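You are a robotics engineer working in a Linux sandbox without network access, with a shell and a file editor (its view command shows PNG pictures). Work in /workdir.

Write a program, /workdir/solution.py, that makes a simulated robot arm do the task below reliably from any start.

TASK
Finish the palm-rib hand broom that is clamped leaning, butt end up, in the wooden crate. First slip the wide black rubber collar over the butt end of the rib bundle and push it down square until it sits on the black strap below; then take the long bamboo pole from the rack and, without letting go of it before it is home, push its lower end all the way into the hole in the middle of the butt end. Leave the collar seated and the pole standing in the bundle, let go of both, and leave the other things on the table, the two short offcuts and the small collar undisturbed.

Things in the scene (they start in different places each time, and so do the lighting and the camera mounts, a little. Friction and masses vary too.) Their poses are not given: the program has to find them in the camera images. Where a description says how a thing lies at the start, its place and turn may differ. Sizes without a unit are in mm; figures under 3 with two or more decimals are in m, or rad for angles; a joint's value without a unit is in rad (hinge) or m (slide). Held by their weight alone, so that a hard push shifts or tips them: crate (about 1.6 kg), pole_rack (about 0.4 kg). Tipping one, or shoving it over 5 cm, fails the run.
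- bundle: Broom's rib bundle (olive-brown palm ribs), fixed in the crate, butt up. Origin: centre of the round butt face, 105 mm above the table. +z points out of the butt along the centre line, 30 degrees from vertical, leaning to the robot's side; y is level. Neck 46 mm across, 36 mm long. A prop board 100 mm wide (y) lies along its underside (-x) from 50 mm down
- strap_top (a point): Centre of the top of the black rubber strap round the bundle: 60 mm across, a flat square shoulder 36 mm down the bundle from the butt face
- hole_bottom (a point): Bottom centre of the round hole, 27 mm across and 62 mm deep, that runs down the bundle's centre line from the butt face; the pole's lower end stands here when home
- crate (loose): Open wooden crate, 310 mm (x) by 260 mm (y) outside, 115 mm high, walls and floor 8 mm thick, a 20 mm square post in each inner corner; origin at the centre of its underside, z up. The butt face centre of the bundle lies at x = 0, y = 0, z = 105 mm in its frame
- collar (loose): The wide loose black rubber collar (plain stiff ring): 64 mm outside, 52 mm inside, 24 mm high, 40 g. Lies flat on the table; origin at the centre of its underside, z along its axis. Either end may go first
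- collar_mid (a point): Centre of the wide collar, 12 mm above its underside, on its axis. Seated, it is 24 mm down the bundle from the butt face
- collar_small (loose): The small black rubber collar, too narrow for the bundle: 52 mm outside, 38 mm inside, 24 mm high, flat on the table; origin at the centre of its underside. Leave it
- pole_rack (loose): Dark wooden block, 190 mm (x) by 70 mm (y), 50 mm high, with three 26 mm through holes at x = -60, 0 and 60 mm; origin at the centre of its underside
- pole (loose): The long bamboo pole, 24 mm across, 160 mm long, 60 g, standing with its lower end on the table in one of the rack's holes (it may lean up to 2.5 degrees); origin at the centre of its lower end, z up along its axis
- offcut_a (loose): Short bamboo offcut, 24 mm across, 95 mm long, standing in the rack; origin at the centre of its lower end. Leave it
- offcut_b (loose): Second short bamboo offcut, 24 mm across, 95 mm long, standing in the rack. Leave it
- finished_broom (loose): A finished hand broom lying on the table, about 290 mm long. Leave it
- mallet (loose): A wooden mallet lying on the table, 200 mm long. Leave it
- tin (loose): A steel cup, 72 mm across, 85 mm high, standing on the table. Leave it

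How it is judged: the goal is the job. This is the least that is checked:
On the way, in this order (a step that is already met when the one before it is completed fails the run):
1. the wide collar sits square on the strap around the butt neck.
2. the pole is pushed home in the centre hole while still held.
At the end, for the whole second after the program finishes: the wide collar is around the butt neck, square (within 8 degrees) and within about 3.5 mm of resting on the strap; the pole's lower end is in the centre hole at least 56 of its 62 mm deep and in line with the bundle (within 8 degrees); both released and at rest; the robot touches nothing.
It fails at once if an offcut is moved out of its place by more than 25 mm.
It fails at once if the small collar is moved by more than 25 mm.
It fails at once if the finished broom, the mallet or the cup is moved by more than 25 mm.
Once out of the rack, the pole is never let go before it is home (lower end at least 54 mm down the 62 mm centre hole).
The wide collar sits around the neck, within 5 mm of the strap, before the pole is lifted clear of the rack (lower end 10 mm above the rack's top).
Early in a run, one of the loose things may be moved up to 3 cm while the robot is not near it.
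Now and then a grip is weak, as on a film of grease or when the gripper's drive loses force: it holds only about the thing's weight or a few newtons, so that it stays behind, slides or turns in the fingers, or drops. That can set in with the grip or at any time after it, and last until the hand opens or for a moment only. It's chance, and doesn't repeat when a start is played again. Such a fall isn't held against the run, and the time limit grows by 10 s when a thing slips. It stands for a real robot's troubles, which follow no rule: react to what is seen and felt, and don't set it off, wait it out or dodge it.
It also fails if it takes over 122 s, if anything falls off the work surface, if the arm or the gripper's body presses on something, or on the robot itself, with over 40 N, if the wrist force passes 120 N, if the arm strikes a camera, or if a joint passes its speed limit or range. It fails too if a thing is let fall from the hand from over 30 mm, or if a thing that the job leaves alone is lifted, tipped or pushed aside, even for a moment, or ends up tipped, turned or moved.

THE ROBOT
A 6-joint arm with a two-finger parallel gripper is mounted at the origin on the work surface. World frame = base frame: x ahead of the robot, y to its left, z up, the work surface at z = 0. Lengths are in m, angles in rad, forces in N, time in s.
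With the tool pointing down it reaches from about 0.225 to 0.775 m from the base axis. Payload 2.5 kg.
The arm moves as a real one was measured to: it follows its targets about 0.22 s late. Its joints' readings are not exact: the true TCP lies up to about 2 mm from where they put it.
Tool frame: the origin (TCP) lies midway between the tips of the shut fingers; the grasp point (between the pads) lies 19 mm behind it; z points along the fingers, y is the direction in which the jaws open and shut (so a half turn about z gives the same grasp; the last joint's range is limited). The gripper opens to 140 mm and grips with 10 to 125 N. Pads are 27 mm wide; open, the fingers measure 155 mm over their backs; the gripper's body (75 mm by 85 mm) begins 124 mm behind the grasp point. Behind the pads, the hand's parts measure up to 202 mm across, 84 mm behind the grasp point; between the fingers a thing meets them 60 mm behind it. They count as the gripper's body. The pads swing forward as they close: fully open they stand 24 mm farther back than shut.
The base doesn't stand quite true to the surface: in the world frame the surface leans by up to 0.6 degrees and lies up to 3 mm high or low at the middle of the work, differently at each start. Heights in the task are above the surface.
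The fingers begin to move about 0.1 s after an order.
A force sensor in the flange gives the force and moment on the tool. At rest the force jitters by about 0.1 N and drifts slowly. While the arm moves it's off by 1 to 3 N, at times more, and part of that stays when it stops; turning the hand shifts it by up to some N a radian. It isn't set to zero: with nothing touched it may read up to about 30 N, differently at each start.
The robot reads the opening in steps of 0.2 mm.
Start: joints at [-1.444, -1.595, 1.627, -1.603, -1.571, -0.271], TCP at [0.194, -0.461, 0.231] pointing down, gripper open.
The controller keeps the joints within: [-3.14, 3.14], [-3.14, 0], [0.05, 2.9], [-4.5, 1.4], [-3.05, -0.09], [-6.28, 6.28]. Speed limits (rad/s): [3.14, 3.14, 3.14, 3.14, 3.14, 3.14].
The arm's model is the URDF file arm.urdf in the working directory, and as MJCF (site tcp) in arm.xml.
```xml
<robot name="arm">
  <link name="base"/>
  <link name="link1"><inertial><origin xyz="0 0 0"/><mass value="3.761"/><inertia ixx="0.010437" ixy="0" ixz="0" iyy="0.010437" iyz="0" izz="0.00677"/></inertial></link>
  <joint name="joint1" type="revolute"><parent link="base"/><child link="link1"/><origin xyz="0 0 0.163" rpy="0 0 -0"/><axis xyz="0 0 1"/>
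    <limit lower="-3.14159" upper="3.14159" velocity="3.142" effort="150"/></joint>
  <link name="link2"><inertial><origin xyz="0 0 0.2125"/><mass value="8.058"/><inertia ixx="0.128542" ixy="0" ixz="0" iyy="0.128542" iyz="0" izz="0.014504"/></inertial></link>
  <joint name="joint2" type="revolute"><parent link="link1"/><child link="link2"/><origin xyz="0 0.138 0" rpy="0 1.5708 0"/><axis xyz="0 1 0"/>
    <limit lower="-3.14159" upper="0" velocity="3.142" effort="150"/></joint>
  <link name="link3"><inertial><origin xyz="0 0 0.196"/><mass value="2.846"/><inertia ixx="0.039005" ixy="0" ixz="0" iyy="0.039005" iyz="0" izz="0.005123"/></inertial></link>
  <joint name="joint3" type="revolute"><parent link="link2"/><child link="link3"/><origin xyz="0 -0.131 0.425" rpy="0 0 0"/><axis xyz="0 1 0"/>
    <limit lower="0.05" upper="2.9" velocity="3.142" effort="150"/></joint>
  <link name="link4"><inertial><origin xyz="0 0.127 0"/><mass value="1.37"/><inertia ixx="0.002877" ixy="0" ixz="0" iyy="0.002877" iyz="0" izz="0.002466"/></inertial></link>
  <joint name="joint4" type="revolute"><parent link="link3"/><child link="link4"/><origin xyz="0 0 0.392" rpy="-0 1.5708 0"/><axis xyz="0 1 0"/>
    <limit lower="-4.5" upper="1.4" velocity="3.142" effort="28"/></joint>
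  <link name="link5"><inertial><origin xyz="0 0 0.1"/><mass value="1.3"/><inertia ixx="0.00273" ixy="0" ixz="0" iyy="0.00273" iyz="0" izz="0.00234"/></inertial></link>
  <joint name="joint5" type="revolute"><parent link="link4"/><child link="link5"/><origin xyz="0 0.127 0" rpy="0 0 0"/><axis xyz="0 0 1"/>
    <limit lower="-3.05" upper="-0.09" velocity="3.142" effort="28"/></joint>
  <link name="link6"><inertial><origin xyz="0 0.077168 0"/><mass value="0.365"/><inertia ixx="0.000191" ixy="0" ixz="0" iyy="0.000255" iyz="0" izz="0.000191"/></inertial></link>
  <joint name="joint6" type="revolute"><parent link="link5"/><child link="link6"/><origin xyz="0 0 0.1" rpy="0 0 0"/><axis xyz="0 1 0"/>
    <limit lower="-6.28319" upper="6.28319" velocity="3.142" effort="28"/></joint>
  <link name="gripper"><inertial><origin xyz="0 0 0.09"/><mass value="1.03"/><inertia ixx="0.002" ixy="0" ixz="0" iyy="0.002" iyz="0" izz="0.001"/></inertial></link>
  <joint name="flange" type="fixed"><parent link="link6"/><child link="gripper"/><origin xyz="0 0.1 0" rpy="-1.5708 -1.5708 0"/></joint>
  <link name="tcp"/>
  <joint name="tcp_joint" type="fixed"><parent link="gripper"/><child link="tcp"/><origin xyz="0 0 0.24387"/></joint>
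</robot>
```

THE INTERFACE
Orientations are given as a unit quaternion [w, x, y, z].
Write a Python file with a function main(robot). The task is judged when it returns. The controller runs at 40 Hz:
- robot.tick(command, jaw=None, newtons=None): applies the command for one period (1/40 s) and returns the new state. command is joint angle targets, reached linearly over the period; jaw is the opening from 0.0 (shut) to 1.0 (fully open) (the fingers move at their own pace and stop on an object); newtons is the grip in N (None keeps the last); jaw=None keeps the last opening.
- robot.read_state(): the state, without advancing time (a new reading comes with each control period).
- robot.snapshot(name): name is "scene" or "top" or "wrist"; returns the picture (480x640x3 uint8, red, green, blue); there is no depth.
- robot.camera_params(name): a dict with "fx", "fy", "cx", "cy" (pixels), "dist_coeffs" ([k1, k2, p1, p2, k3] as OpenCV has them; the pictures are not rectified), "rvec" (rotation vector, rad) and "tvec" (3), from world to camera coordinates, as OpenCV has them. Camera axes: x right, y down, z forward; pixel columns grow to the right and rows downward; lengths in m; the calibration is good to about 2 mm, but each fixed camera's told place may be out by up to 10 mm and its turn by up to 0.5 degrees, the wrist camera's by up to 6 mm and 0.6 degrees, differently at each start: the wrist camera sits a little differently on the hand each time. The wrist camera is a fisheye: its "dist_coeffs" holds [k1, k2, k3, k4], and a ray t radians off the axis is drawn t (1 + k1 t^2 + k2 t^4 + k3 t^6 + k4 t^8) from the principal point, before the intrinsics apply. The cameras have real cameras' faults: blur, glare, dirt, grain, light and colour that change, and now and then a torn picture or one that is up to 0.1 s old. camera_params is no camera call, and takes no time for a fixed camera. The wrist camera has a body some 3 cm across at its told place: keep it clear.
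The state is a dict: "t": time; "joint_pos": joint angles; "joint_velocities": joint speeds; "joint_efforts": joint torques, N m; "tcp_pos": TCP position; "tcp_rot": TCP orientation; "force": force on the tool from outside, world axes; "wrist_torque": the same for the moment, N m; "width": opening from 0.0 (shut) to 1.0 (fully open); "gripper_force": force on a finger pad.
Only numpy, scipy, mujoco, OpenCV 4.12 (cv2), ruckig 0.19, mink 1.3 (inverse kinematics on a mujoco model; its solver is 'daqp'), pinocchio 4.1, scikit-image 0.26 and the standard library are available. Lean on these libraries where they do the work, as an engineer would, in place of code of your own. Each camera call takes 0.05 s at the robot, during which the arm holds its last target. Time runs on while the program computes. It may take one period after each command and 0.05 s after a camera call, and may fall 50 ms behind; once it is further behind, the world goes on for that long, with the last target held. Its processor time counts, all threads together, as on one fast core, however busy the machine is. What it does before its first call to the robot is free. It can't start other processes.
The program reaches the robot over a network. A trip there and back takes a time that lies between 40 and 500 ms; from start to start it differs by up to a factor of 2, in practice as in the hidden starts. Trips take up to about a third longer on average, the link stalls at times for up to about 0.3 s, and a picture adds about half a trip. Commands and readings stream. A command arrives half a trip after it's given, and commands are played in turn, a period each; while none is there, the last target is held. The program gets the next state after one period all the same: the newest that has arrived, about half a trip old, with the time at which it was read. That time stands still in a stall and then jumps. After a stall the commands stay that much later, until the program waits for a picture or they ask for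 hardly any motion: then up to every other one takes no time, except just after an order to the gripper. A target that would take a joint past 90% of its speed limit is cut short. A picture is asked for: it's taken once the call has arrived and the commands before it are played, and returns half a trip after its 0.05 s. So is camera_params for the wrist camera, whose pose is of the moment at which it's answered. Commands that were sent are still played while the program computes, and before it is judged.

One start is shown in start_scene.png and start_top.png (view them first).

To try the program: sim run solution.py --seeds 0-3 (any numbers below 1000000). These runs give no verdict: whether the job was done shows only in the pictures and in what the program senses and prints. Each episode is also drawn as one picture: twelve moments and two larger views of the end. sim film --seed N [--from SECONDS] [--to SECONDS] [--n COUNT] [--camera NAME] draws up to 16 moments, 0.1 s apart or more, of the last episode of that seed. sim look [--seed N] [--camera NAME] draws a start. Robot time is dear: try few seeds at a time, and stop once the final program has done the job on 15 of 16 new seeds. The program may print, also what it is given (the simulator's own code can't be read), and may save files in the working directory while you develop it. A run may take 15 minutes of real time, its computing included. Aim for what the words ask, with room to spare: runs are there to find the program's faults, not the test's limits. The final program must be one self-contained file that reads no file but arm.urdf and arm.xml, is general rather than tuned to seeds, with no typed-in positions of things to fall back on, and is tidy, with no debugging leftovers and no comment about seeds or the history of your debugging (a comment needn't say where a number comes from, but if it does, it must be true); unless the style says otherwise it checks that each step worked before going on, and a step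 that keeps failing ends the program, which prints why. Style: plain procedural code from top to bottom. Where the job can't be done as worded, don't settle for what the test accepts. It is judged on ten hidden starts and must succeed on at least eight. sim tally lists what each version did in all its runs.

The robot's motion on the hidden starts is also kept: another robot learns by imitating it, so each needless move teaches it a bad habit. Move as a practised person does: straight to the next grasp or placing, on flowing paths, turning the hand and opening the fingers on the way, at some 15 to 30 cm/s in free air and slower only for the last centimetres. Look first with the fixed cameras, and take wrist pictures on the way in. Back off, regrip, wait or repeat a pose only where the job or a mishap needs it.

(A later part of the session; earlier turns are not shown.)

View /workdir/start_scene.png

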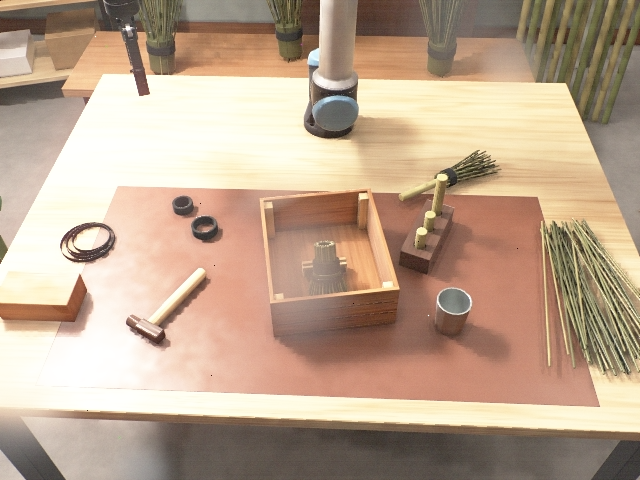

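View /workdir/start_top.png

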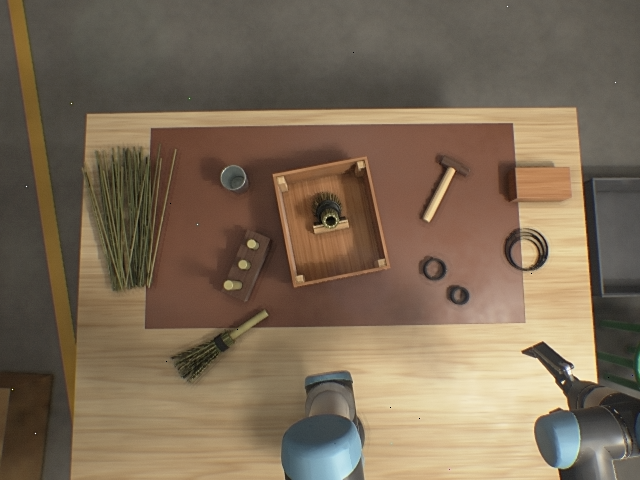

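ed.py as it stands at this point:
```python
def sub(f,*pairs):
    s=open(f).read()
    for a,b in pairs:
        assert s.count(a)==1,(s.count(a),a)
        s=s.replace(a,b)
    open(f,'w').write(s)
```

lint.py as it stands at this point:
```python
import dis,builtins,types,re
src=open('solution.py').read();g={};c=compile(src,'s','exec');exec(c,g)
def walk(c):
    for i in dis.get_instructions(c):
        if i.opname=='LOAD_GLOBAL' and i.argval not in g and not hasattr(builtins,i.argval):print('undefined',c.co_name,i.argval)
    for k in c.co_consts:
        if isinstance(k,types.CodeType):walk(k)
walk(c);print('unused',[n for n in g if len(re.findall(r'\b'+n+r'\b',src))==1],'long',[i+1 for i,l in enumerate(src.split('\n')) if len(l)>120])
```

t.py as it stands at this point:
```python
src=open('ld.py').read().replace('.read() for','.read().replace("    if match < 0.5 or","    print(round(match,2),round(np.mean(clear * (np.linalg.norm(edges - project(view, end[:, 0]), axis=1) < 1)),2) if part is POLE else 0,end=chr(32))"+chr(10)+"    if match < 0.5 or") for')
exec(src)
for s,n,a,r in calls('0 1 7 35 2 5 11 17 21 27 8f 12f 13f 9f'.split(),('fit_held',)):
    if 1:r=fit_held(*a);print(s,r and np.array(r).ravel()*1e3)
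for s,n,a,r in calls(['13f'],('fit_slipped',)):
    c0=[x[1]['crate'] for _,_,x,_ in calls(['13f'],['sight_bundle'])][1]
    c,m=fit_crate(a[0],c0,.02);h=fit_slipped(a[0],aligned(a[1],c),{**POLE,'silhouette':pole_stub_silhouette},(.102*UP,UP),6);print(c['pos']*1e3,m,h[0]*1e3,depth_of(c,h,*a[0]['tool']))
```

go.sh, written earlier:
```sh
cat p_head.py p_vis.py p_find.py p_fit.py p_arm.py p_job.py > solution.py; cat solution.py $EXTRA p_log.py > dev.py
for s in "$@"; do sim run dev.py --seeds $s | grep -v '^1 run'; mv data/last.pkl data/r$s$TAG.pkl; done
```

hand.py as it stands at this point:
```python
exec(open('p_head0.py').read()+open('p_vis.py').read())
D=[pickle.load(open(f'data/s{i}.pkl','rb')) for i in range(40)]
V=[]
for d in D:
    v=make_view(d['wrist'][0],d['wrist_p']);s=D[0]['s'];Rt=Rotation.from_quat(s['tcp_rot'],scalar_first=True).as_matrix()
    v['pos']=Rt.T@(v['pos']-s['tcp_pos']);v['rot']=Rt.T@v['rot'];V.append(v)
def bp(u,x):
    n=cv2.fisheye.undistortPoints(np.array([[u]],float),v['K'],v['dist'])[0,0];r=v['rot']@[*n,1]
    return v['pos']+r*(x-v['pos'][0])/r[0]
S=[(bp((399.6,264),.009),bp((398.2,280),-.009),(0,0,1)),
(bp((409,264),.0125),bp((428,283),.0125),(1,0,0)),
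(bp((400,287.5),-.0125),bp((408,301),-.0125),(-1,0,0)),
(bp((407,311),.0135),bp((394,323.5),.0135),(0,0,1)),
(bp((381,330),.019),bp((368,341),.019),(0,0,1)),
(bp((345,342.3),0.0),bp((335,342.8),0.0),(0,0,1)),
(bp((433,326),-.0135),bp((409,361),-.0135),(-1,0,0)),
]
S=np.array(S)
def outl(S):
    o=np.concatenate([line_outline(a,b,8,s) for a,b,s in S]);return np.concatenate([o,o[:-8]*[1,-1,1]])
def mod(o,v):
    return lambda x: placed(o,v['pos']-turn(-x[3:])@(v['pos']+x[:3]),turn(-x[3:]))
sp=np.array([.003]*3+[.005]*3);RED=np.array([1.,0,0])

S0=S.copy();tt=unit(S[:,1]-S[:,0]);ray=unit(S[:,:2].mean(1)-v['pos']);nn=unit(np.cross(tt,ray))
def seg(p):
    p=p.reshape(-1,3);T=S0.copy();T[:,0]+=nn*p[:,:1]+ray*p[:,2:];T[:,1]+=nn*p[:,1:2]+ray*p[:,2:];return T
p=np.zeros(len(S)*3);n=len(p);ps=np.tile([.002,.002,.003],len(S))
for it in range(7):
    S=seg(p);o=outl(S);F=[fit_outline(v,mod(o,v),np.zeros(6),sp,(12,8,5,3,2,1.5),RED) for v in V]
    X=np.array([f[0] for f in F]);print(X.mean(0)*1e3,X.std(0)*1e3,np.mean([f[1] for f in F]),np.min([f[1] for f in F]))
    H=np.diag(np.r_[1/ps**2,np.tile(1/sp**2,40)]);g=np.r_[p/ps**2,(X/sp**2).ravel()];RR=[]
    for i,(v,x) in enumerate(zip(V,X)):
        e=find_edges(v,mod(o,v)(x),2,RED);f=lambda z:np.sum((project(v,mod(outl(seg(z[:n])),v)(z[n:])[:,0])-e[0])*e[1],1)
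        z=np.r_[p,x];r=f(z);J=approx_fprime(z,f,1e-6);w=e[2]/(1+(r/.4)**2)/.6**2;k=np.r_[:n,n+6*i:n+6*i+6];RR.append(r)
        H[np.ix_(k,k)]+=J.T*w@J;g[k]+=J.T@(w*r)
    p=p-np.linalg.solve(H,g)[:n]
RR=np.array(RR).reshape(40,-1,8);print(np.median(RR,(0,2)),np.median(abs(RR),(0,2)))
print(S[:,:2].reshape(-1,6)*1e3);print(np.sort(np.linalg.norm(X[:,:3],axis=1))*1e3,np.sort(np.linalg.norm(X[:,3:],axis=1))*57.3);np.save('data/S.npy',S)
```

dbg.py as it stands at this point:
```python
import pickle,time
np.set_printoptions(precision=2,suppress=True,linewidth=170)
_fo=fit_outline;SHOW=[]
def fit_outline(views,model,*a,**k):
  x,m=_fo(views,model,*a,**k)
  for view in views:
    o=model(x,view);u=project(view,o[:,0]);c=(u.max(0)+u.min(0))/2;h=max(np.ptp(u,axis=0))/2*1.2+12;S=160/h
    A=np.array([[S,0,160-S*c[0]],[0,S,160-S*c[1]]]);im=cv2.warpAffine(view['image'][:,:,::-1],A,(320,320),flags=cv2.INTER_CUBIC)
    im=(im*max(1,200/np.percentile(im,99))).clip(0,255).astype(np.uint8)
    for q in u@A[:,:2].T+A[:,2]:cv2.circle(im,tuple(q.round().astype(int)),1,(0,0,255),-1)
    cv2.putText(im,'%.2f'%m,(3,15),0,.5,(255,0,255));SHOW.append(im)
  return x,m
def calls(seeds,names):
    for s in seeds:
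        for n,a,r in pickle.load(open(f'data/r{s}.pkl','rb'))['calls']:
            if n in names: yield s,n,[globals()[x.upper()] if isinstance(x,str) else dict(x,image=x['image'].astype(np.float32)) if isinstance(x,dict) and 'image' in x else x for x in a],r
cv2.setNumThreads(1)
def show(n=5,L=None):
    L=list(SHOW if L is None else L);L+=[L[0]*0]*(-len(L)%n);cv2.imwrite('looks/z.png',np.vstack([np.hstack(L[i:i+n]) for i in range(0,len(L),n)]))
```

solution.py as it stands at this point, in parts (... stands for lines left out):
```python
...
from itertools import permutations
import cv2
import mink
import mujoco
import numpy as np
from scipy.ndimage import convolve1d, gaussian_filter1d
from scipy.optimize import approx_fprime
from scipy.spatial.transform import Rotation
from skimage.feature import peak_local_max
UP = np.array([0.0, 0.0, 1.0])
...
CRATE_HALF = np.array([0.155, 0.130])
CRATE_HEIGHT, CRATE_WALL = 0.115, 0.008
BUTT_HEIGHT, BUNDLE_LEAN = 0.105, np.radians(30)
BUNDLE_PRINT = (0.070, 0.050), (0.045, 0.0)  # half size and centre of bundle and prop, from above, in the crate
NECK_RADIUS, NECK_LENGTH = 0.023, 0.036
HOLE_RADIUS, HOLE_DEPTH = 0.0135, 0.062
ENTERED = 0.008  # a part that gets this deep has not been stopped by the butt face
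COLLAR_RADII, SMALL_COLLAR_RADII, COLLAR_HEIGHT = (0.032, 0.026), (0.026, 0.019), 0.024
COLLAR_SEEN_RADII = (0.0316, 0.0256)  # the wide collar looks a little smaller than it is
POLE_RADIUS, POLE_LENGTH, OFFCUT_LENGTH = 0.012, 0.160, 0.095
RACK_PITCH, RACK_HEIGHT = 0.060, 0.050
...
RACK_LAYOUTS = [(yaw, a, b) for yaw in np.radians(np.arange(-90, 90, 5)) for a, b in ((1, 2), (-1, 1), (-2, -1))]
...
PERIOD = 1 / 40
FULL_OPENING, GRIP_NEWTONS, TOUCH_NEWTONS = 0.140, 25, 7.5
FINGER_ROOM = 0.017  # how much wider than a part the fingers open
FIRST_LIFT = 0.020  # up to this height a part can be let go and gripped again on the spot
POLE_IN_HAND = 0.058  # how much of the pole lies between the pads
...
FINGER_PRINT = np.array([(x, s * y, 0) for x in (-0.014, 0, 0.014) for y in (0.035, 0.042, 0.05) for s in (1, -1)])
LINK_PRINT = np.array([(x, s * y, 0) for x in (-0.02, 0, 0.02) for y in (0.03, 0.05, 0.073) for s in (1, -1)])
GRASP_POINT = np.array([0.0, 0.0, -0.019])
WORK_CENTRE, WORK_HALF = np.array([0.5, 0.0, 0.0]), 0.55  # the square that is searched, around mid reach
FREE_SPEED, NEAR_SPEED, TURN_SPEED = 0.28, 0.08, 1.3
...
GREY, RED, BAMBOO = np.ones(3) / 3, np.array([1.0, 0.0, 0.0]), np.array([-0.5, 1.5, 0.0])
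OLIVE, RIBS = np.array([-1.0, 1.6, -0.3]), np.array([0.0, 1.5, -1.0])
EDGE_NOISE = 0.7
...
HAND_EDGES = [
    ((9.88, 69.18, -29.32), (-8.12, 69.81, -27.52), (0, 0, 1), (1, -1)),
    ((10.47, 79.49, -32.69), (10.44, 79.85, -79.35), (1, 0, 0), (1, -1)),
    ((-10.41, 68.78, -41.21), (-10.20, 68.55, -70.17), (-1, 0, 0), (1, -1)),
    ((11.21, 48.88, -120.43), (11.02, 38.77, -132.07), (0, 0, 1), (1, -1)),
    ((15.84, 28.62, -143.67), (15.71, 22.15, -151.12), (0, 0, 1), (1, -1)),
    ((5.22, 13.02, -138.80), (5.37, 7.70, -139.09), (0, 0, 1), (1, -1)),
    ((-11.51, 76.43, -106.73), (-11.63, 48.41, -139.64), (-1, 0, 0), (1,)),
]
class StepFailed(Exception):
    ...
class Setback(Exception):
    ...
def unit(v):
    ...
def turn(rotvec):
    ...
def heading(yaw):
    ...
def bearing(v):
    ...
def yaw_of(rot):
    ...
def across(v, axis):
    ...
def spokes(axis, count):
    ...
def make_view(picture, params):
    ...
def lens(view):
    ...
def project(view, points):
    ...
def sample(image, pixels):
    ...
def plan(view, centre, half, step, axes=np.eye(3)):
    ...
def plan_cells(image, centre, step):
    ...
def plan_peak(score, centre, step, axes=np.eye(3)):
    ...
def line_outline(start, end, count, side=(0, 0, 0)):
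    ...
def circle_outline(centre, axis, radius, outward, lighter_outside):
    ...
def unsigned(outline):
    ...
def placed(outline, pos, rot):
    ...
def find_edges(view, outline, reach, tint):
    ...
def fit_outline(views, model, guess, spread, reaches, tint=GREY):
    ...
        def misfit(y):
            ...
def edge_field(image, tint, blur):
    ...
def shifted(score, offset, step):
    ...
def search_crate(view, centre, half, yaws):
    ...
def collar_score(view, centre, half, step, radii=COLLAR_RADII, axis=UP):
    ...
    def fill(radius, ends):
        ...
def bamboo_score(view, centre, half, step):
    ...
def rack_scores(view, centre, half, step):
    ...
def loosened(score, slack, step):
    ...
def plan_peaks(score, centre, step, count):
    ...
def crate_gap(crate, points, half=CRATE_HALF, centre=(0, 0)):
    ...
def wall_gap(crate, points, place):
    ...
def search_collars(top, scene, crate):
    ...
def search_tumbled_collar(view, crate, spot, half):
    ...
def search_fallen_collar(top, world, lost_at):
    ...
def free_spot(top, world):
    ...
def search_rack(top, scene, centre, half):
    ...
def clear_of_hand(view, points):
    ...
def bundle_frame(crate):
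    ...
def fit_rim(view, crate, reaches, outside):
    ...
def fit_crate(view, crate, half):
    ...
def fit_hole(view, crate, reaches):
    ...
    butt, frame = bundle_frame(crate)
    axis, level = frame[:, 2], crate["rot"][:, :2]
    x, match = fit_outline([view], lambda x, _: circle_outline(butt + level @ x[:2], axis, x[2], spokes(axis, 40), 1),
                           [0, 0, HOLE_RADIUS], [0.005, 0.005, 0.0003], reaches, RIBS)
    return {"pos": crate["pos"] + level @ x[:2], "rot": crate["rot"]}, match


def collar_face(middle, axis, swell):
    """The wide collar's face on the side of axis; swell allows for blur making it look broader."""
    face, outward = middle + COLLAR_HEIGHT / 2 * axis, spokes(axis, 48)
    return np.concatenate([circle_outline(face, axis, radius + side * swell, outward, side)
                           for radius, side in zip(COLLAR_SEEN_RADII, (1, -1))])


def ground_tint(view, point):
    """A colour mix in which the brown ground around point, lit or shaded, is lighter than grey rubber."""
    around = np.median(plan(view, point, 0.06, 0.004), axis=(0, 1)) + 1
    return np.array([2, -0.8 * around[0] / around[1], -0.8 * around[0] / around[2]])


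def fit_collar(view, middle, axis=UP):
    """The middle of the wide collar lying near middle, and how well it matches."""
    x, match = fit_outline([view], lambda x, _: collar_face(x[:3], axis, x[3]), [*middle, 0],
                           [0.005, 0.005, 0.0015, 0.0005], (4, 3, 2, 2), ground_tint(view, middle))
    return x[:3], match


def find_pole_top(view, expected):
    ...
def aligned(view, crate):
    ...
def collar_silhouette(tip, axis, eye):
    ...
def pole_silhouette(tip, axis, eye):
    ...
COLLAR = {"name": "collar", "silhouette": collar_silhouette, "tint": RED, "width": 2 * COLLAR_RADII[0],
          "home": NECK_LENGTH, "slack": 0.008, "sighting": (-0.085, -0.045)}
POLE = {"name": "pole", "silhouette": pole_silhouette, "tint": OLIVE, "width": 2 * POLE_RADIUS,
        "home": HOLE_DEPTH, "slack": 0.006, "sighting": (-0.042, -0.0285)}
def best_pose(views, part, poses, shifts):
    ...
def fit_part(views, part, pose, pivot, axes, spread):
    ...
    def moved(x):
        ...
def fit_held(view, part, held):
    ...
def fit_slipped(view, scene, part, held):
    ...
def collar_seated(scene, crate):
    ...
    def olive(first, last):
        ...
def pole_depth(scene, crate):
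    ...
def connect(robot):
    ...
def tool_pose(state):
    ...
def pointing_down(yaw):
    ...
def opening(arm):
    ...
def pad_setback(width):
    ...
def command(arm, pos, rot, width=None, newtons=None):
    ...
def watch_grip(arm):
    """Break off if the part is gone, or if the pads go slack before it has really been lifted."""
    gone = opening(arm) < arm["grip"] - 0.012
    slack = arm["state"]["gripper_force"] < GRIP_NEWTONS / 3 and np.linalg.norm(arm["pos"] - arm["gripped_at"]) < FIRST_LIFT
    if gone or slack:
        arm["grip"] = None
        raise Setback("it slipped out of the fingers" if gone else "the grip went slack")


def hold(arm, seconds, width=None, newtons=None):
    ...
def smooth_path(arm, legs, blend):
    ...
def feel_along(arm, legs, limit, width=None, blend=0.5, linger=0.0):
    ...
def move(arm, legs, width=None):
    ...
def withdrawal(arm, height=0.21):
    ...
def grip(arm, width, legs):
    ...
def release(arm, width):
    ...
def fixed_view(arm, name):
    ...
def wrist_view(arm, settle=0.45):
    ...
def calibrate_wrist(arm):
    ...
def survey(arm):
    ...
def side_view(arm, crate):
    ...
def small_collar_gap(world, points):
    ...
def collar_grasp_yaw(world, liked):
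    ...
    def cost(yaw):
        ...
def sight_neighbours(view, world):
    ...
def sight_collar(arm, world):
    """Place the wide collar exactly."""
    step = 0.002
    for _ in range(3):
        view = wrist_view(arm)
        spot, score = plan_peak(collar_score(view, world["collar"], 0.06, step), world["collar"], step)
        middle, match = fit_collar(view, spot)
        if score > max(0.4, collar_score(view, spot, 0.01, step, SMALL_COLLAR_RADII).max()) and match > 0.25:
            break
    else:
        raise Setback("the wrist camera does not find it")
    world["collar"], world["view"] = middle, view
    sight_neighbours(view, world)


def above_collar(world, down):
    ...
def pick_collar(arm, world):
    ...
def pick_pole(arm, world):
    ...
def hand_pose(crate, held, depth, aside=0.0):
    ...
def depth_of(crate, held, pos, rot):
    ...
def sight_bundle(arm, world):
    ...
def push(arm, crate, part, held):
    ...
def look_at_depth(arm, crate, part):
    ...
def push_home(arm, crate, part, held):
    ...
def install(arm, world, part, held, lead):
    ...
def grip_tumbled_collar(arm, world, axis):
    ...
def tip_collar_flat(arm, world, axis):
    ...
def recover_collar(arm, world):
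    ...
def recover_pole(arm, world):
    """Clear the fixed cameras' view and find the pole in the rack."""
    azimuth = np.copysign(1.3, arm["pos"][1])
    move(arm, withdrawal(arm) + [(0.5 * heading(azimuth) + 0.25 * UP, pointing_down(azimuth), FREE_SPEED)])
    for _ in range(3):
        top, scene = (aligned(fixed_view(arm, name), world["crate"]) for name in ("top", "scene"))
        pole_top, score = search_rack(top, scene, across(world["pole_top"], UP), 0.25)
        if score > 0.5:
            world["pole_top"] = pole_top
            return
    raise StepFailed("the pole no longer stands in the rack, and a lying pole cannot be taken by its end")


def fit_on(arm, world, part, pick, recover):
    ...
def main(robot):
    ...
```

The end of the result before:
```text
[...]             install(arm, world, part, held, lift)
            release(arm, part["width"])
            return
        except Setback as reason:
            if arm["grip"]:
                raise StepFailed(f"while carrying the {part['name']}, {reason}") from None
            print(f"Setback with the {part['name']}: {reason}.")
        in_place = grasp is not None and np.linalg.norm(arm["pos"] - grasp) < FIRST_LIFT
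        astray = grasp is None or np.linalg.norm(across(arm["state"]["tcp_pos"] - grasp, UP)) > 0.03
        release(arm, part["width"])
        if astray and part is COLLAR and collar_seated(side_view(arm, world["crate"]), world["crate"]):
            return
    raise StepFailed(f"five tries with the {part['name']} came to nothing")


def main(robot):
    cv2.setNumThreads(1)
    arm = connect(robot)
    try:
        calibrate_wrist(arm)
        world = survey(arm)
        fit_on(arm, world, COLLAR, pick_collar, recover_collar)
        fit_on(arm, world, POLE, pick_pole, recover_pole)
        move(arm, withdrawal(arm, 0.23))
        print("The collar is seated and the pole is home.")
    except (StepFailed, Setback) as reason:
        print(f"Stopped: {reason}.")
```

```bash
cd /workdir; python - <<'E'
from ed import sub
sub('p_job.py',('''        spot, score = plan_peak(collar_score(view, world["collar"], 0.06, step), world["collar"], step)
''','''        wide, small = (collar_score(view, world["collar"], 0.07, step, r) for r in (COLLAR_RADII, SMALL_COLLAR_RADII))
        spot, score = plan_peak(wide * (wide > loosened(small, 0.01, step)), world["collar"], step)
'''),('score > max(0.4, collar_score(view, spot, 0.01, step, SMALL_COLLAR_RADII).max()) and','score > 0.4 and'),
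('        if score > 0.5:\n            world["pole_top"]','        if score > 0.45:\n            world["pole_top"]'))
sub('p_arm.py',('''    slack = arm["state"]["gripper_force"] < GRIP_NEWTONS / 3 and np.linalg.norm(arm["pos"] - arm["gripped_at"]) < FIRST_LIFT
    if gone or slack:''','''    slack = arm["state"]["gripper_force"] < GRIP_NEWTONS / 3
    if gone or (slack and np.linalg.norm(arm["pos"] - arm["gripped_at"]) < FIRST_LIFT):'''))
sub('p_fit.py',('def collar_face(middle, axis, swell)','def collar_face(middle, swell)'),("face on the side of axis;","upper face;"),('COLLAR_HEIGHT / 2 * axis, spokes(axis, 48)','COLLAR_HEIGHT / 2 * UP, spokes(UP, 48)'),('circle_outline(face, axis,','circle_outline(face, UP,'),('middle, axis=UP):','middle):'),('collar_face(x[:3], axis, x[3])','collar_face(x[:3], x[3])'))
E
cat > t.py <<'E'
exec(open('ld.py').read())
class Rb:
    def __init__(s,d):s.d=d;s.n=0
    def snapshot(s,n):s.n+=1;return s.d[n][0]
    def camera_params(s,n):return s.d[n+'_p']
    def read_state(s):return s.d['s']
o=[]
for i in range(40):
    r=Rb(pickle.load(open(f'data/s{i}.pkl','rb')));a=connect(r);calibrate_wrist(a);w=survey(a);o.append((r.n,round(float(collar_grasp_yaw(w,-.6)),1)))
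print(o)
for s,n,a,r in calls('0 1 7 35 2 5 11 17 21 27 12f 13f 36f'.split(),('fit_collar',)):
    w,sm=(collar_score(a[0],a[1],.07,.002,q) for q in (COLLAR_RADII,SMALL_COLLAR_RADII));p,v=plan_peak(w*(w>loosened(sm,.01,.002)),a[1],.002);print(s,round(v,2),round(np.linalg.norm(p-a[1])*1e3),end=' | ')
E
bash go.sh; python lint.py; python t.py; echo; sim run solution.py --seeds 100-107
cat > ends.py <<'E'
import cv2,glob,sys,numpy as np,os
L=[]
for s in range(int(sys.argv[1]),int(sys.argv[2])+1):
    im=cv2.imread(max(glob.glob(f'pics/film_*_{s}.png'),key=os.path.getmtime))
    t=np.hstack([cv2.resize(im[510:640,980:1140],(400,325),interpolation=cv2.INTER_CUBIC),cv2.resize(im[780:1010,700:1090],(550,325),interpolation=cv2.INTER_CUBIC)]);cv2.putText(t,str(s),(5,20),0,.7,(0,0,255),2);L.append(t)
cv2.imwrite('looks/z.png',np.vstack([np.hstack(L[i:i+2]) for i in range(0,len(L),2)]))
E
python ends.py 100 107
```

View /workdir/looks/z.png

```text
unused ['main'] long []
[(3, -0.7), (3, -0.1), (3, -0.6), (3, -0.2), (3, -0.1), (3, -1.0), (3, -0.5), (3, -1.5), (3, -0.6), (3, -0.6), (3, -0.6), (3, -1.6), (3, -0.6), (3, -0.6), (3, -0.6), (3, -0.6), (3, -0.3), (3, -1.5), (3, -0.6), (3, -0.6), (3, -0.6), (3, -1.8), (3, -0.6), (3, -0.6), (3, -0.6), (3, -0.6), (3, -0.6), (3, -0.6), (3, -0.6), (3, -0.7), (3, -0.6), (3, -1.1), (3, -1.5), (3, -0.6), (3, -1.3), (3, -1.3), (3, -1.9), (3, -1.3), (3, -0.6), (3, -0.6)]
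0 0.7 0 | 1 0.65 0 | 7 0.7 0 | 35 0.69 0 | 2 0.62 0 | 5 0.75 0 | 5 0.74 0 | 11 0.64 0 | 17 0.67 0 | 21 0.75 0 | 27 0.72 0 | 12f 0.72 0 | 13f 0.75 0 | 36f 0.77 0 | 
seed 100: ran (28.92 s, 0.54 s of it while the program computed)
  peaks (forces smoothed over 0.04 s; joint_speed as a share of its limit): {'wrist_N': 20.11, 'joint_speed': 0.3}
  printed:
    The collar is seated and the pole is home.
seed 101: ran (29.27 s, 0.57 s of it while the program computed)
  peaks (forces smoothed over 0.04 s; joint_speed as a share of its limit): {'wrist_N': 16.51, 'joint_speed': 0.42}
  printed:
    The collar is seated and the pole is home.
seed 102: ran (34.08 s, 1.07 s of it while the program computed)
  peaks (forces smoothed over 0.04 s; joint_speed as a share of its limit): {'wrist_N': 16.52, 'joint_speed': 0.31}
  printed:
    Setback with the collar: the grip went slack.
    The collar is seated and the pole is home.
seed 103: ran (28.27 s, 0.59 s of it while the program computed)
  peaks (forces smoothed over 0.04 s; joint_speed as a share of its limit): {'wrist_N': 17.69, 'joint_speed': 0.34}
  printed:
    The collar is seated and the pole is home.
seed 104: ran (29.68 s, 0.57 s of it while the program computed)
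  peaks (forces smoothed over 0.04 s; joint_speed as a share of its limit): {'wrist_N': 15.57, 'joint_speed': 0.26}
  printed:
    The collar is seated and the pole is home.
seed 105: ran (30.57 s, 0.59 s of it while the program computed)
  peaks (forces smoothed over 0.04 s; joint_speed as a share of its limit): {'wrist_N': 22.3, 'joint_speed': 0.23}
  printed:
    The collar is seated and the pole is home.
seed 106: ran (30.05 s, 0.57 s of it while the program computed)
  peaks (forces smoothed over 0.04 s; joint_speed as a share of its limit): {'wrist_N': 23.87, 'joint_speed': 0.28}
  printed:
    The collar is seated and the pole is home.
seed 107: stopped at 6.97 s: the force at the wrist passed 120 N (6.97 s, 0.52 s of it while the program computed)
  peaks (forces smoothed over 0.04 s; joint_speed as a share of its limit): {'wrist_N': 122.37, 'joint_speed': 0.18}
seed 100 drawn, picture: /workdir/pics/film_79_100.png
seed 101 drawn, picture: /workdir/pics/film_79_101.png
seed 102 drawn, picture: /workdir/pics/film_79_102.png
seed 103 drawn, picture: /workdir/pics/film_79_103.png
seed 104 drawn, picture: /workdir/pics/film_79_104.png
seed 105 drawn, picture: /workdir/pics/film_79_105.png
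seed 106 drawn, picture: /workdir/pics/film_79_106.png
seed 107 drawn, picture: /workdir/pics/film_79_107.png
8 run
```

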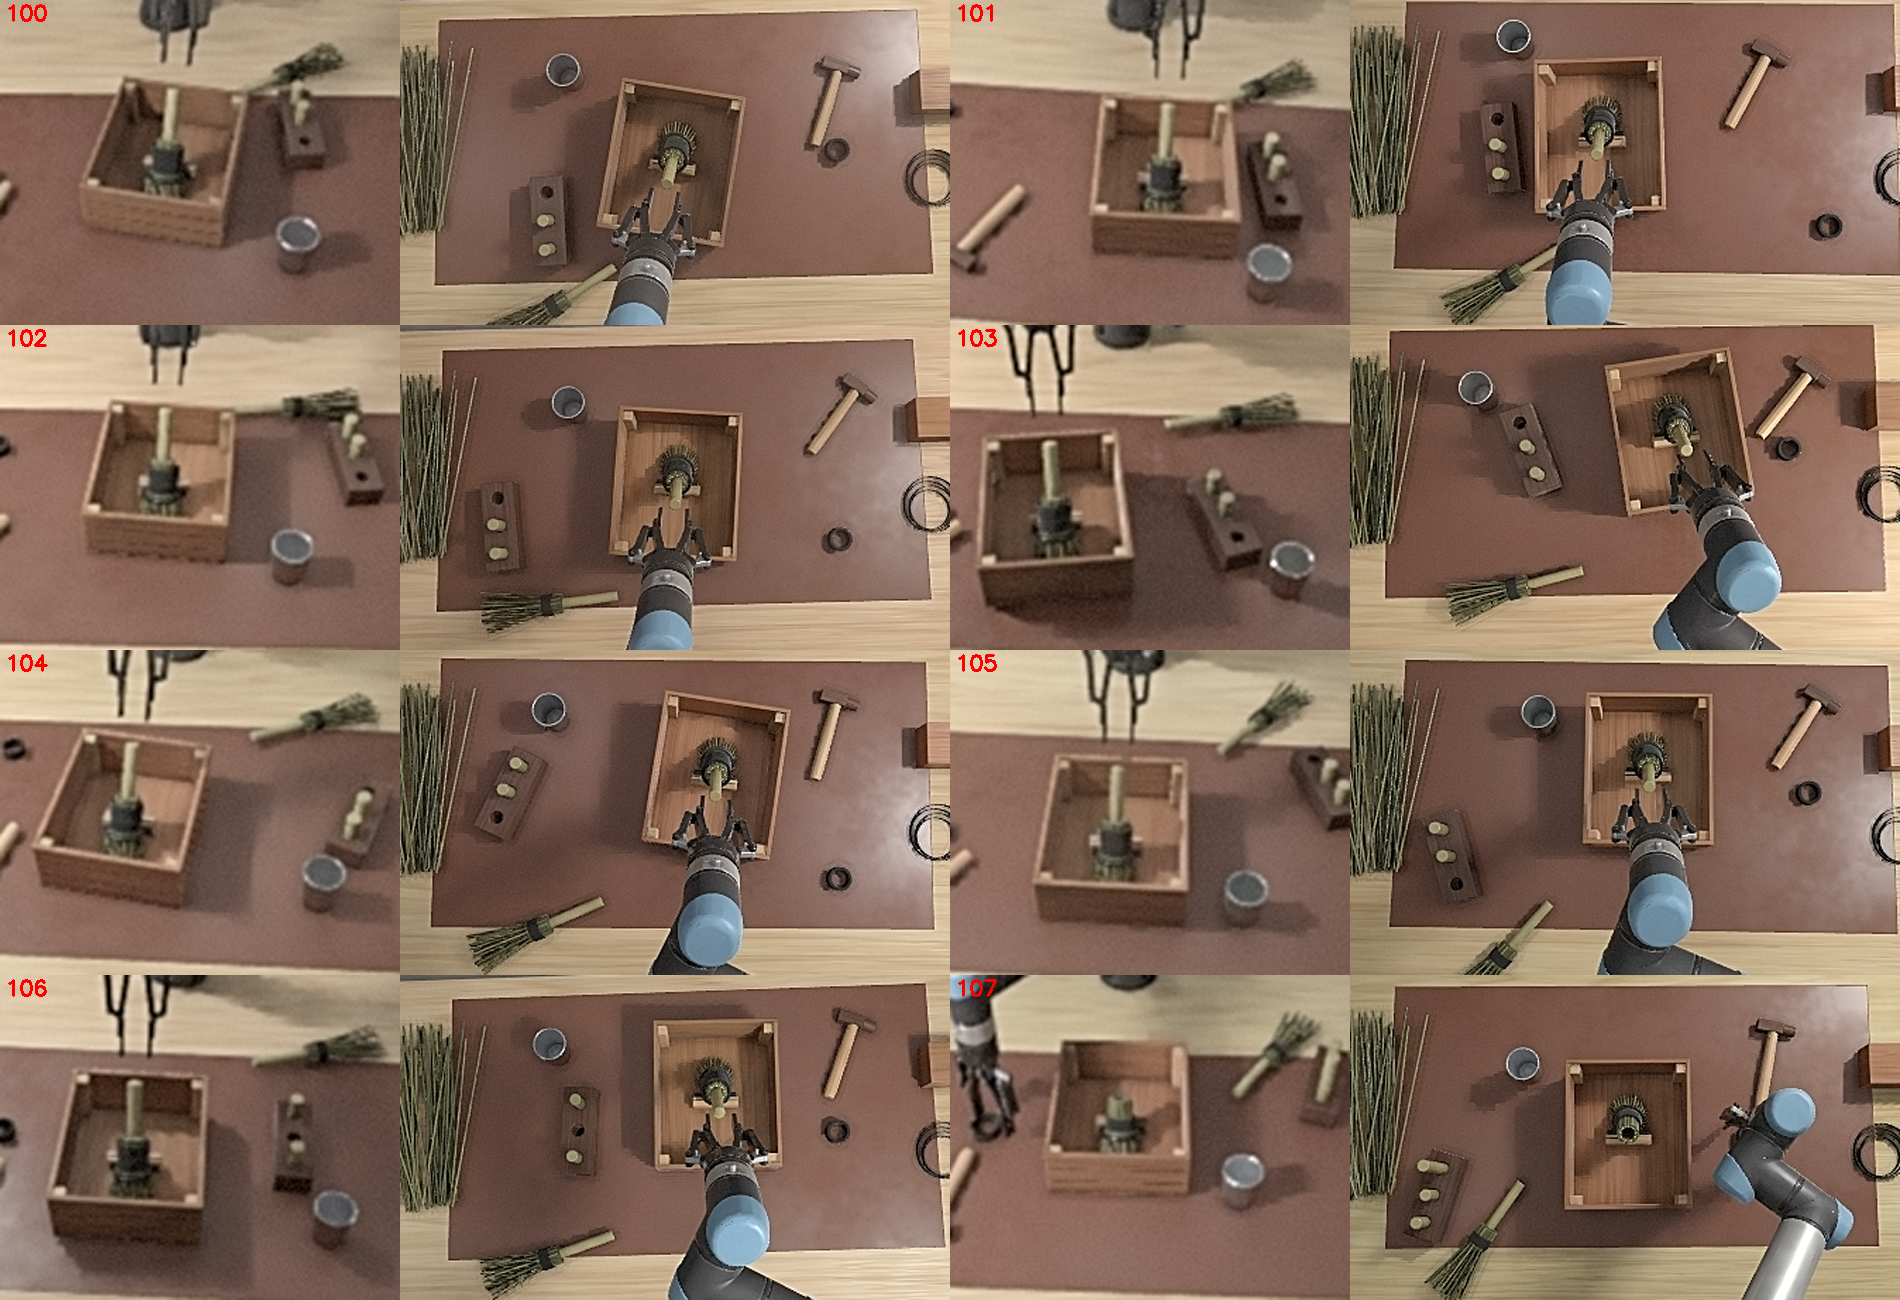

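```bash
cd /workdir; p=$(sim film --seed 107 --from 3.5 --to 6.9 --n 12 --camera wrist | cut -d' ' -f2); cp $p looks/m.png; cat > x_stop.py <<'E'
def grip(arm,w,legs):
    hold(arm,1.0);sight_collar(arm,_A['w']);raise StepFailed('dev')
_sc=sight_collar
def sight_collar(arm,w):_A['w']=w;_sc(arm,w)
E
EXTRA=x_stop.py bash go.sh 107; cat > t.py <<'E'
exec(open('ld.py').read())
for s,n,a,r in calls(['107'],('fit_collar',)):
    fit_collar(*a);print(a[1]*1e3,collar_score(a[0],a[1],.01,.002).max());SHOW.append(a[0]['image'][60:380,170:490,::-1].astype(np.uint8))
show(4)
E
python t.py
```

View /workdir/looks/m.png

View /workdir/looks/z.png

```text
seed 107: ran (8.71 s, 0.42 s of it while the program computed)
  peaks (forces smoothed over 0.04 s; joint_speed as a share of its limit): {'wrist_N': 1.49, 'joint_speed': 0.18}
  printed:
    0.0 fit_crate ([549.1   3.7  -5.5][-0.1  0.3  0.1] 0.7411)
    0.0 survey crate=[540.   4.   0.][0. 0. 0.] collar=[ 540. -252.   12.] small=[ 588.  -389.5   12. ] pole_top=[476. 400. 160.] view=view first_top=M
    0.0 collar_grasp_yaw -0.5763
    5.0 fit_collar ([ 545.5 -244.2    9.8] 0.7391)
    5.0 fit_crate ([541.   11.6  -1.9][-0.1  0.   0.9] 0.8655)
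    5.0 collar_grasp_yaw -0.6129
    7.1 fit_collar ([ 546.7 -266.1    8. ] 0.7934)
    Stopped: dev.
seed 107 drawn, picture: /workdir/pics/film_80_107.png
[ 542. -240.   12.] 0.7358145
[ 543.48 -262.22    9.77] 0.7006692
```

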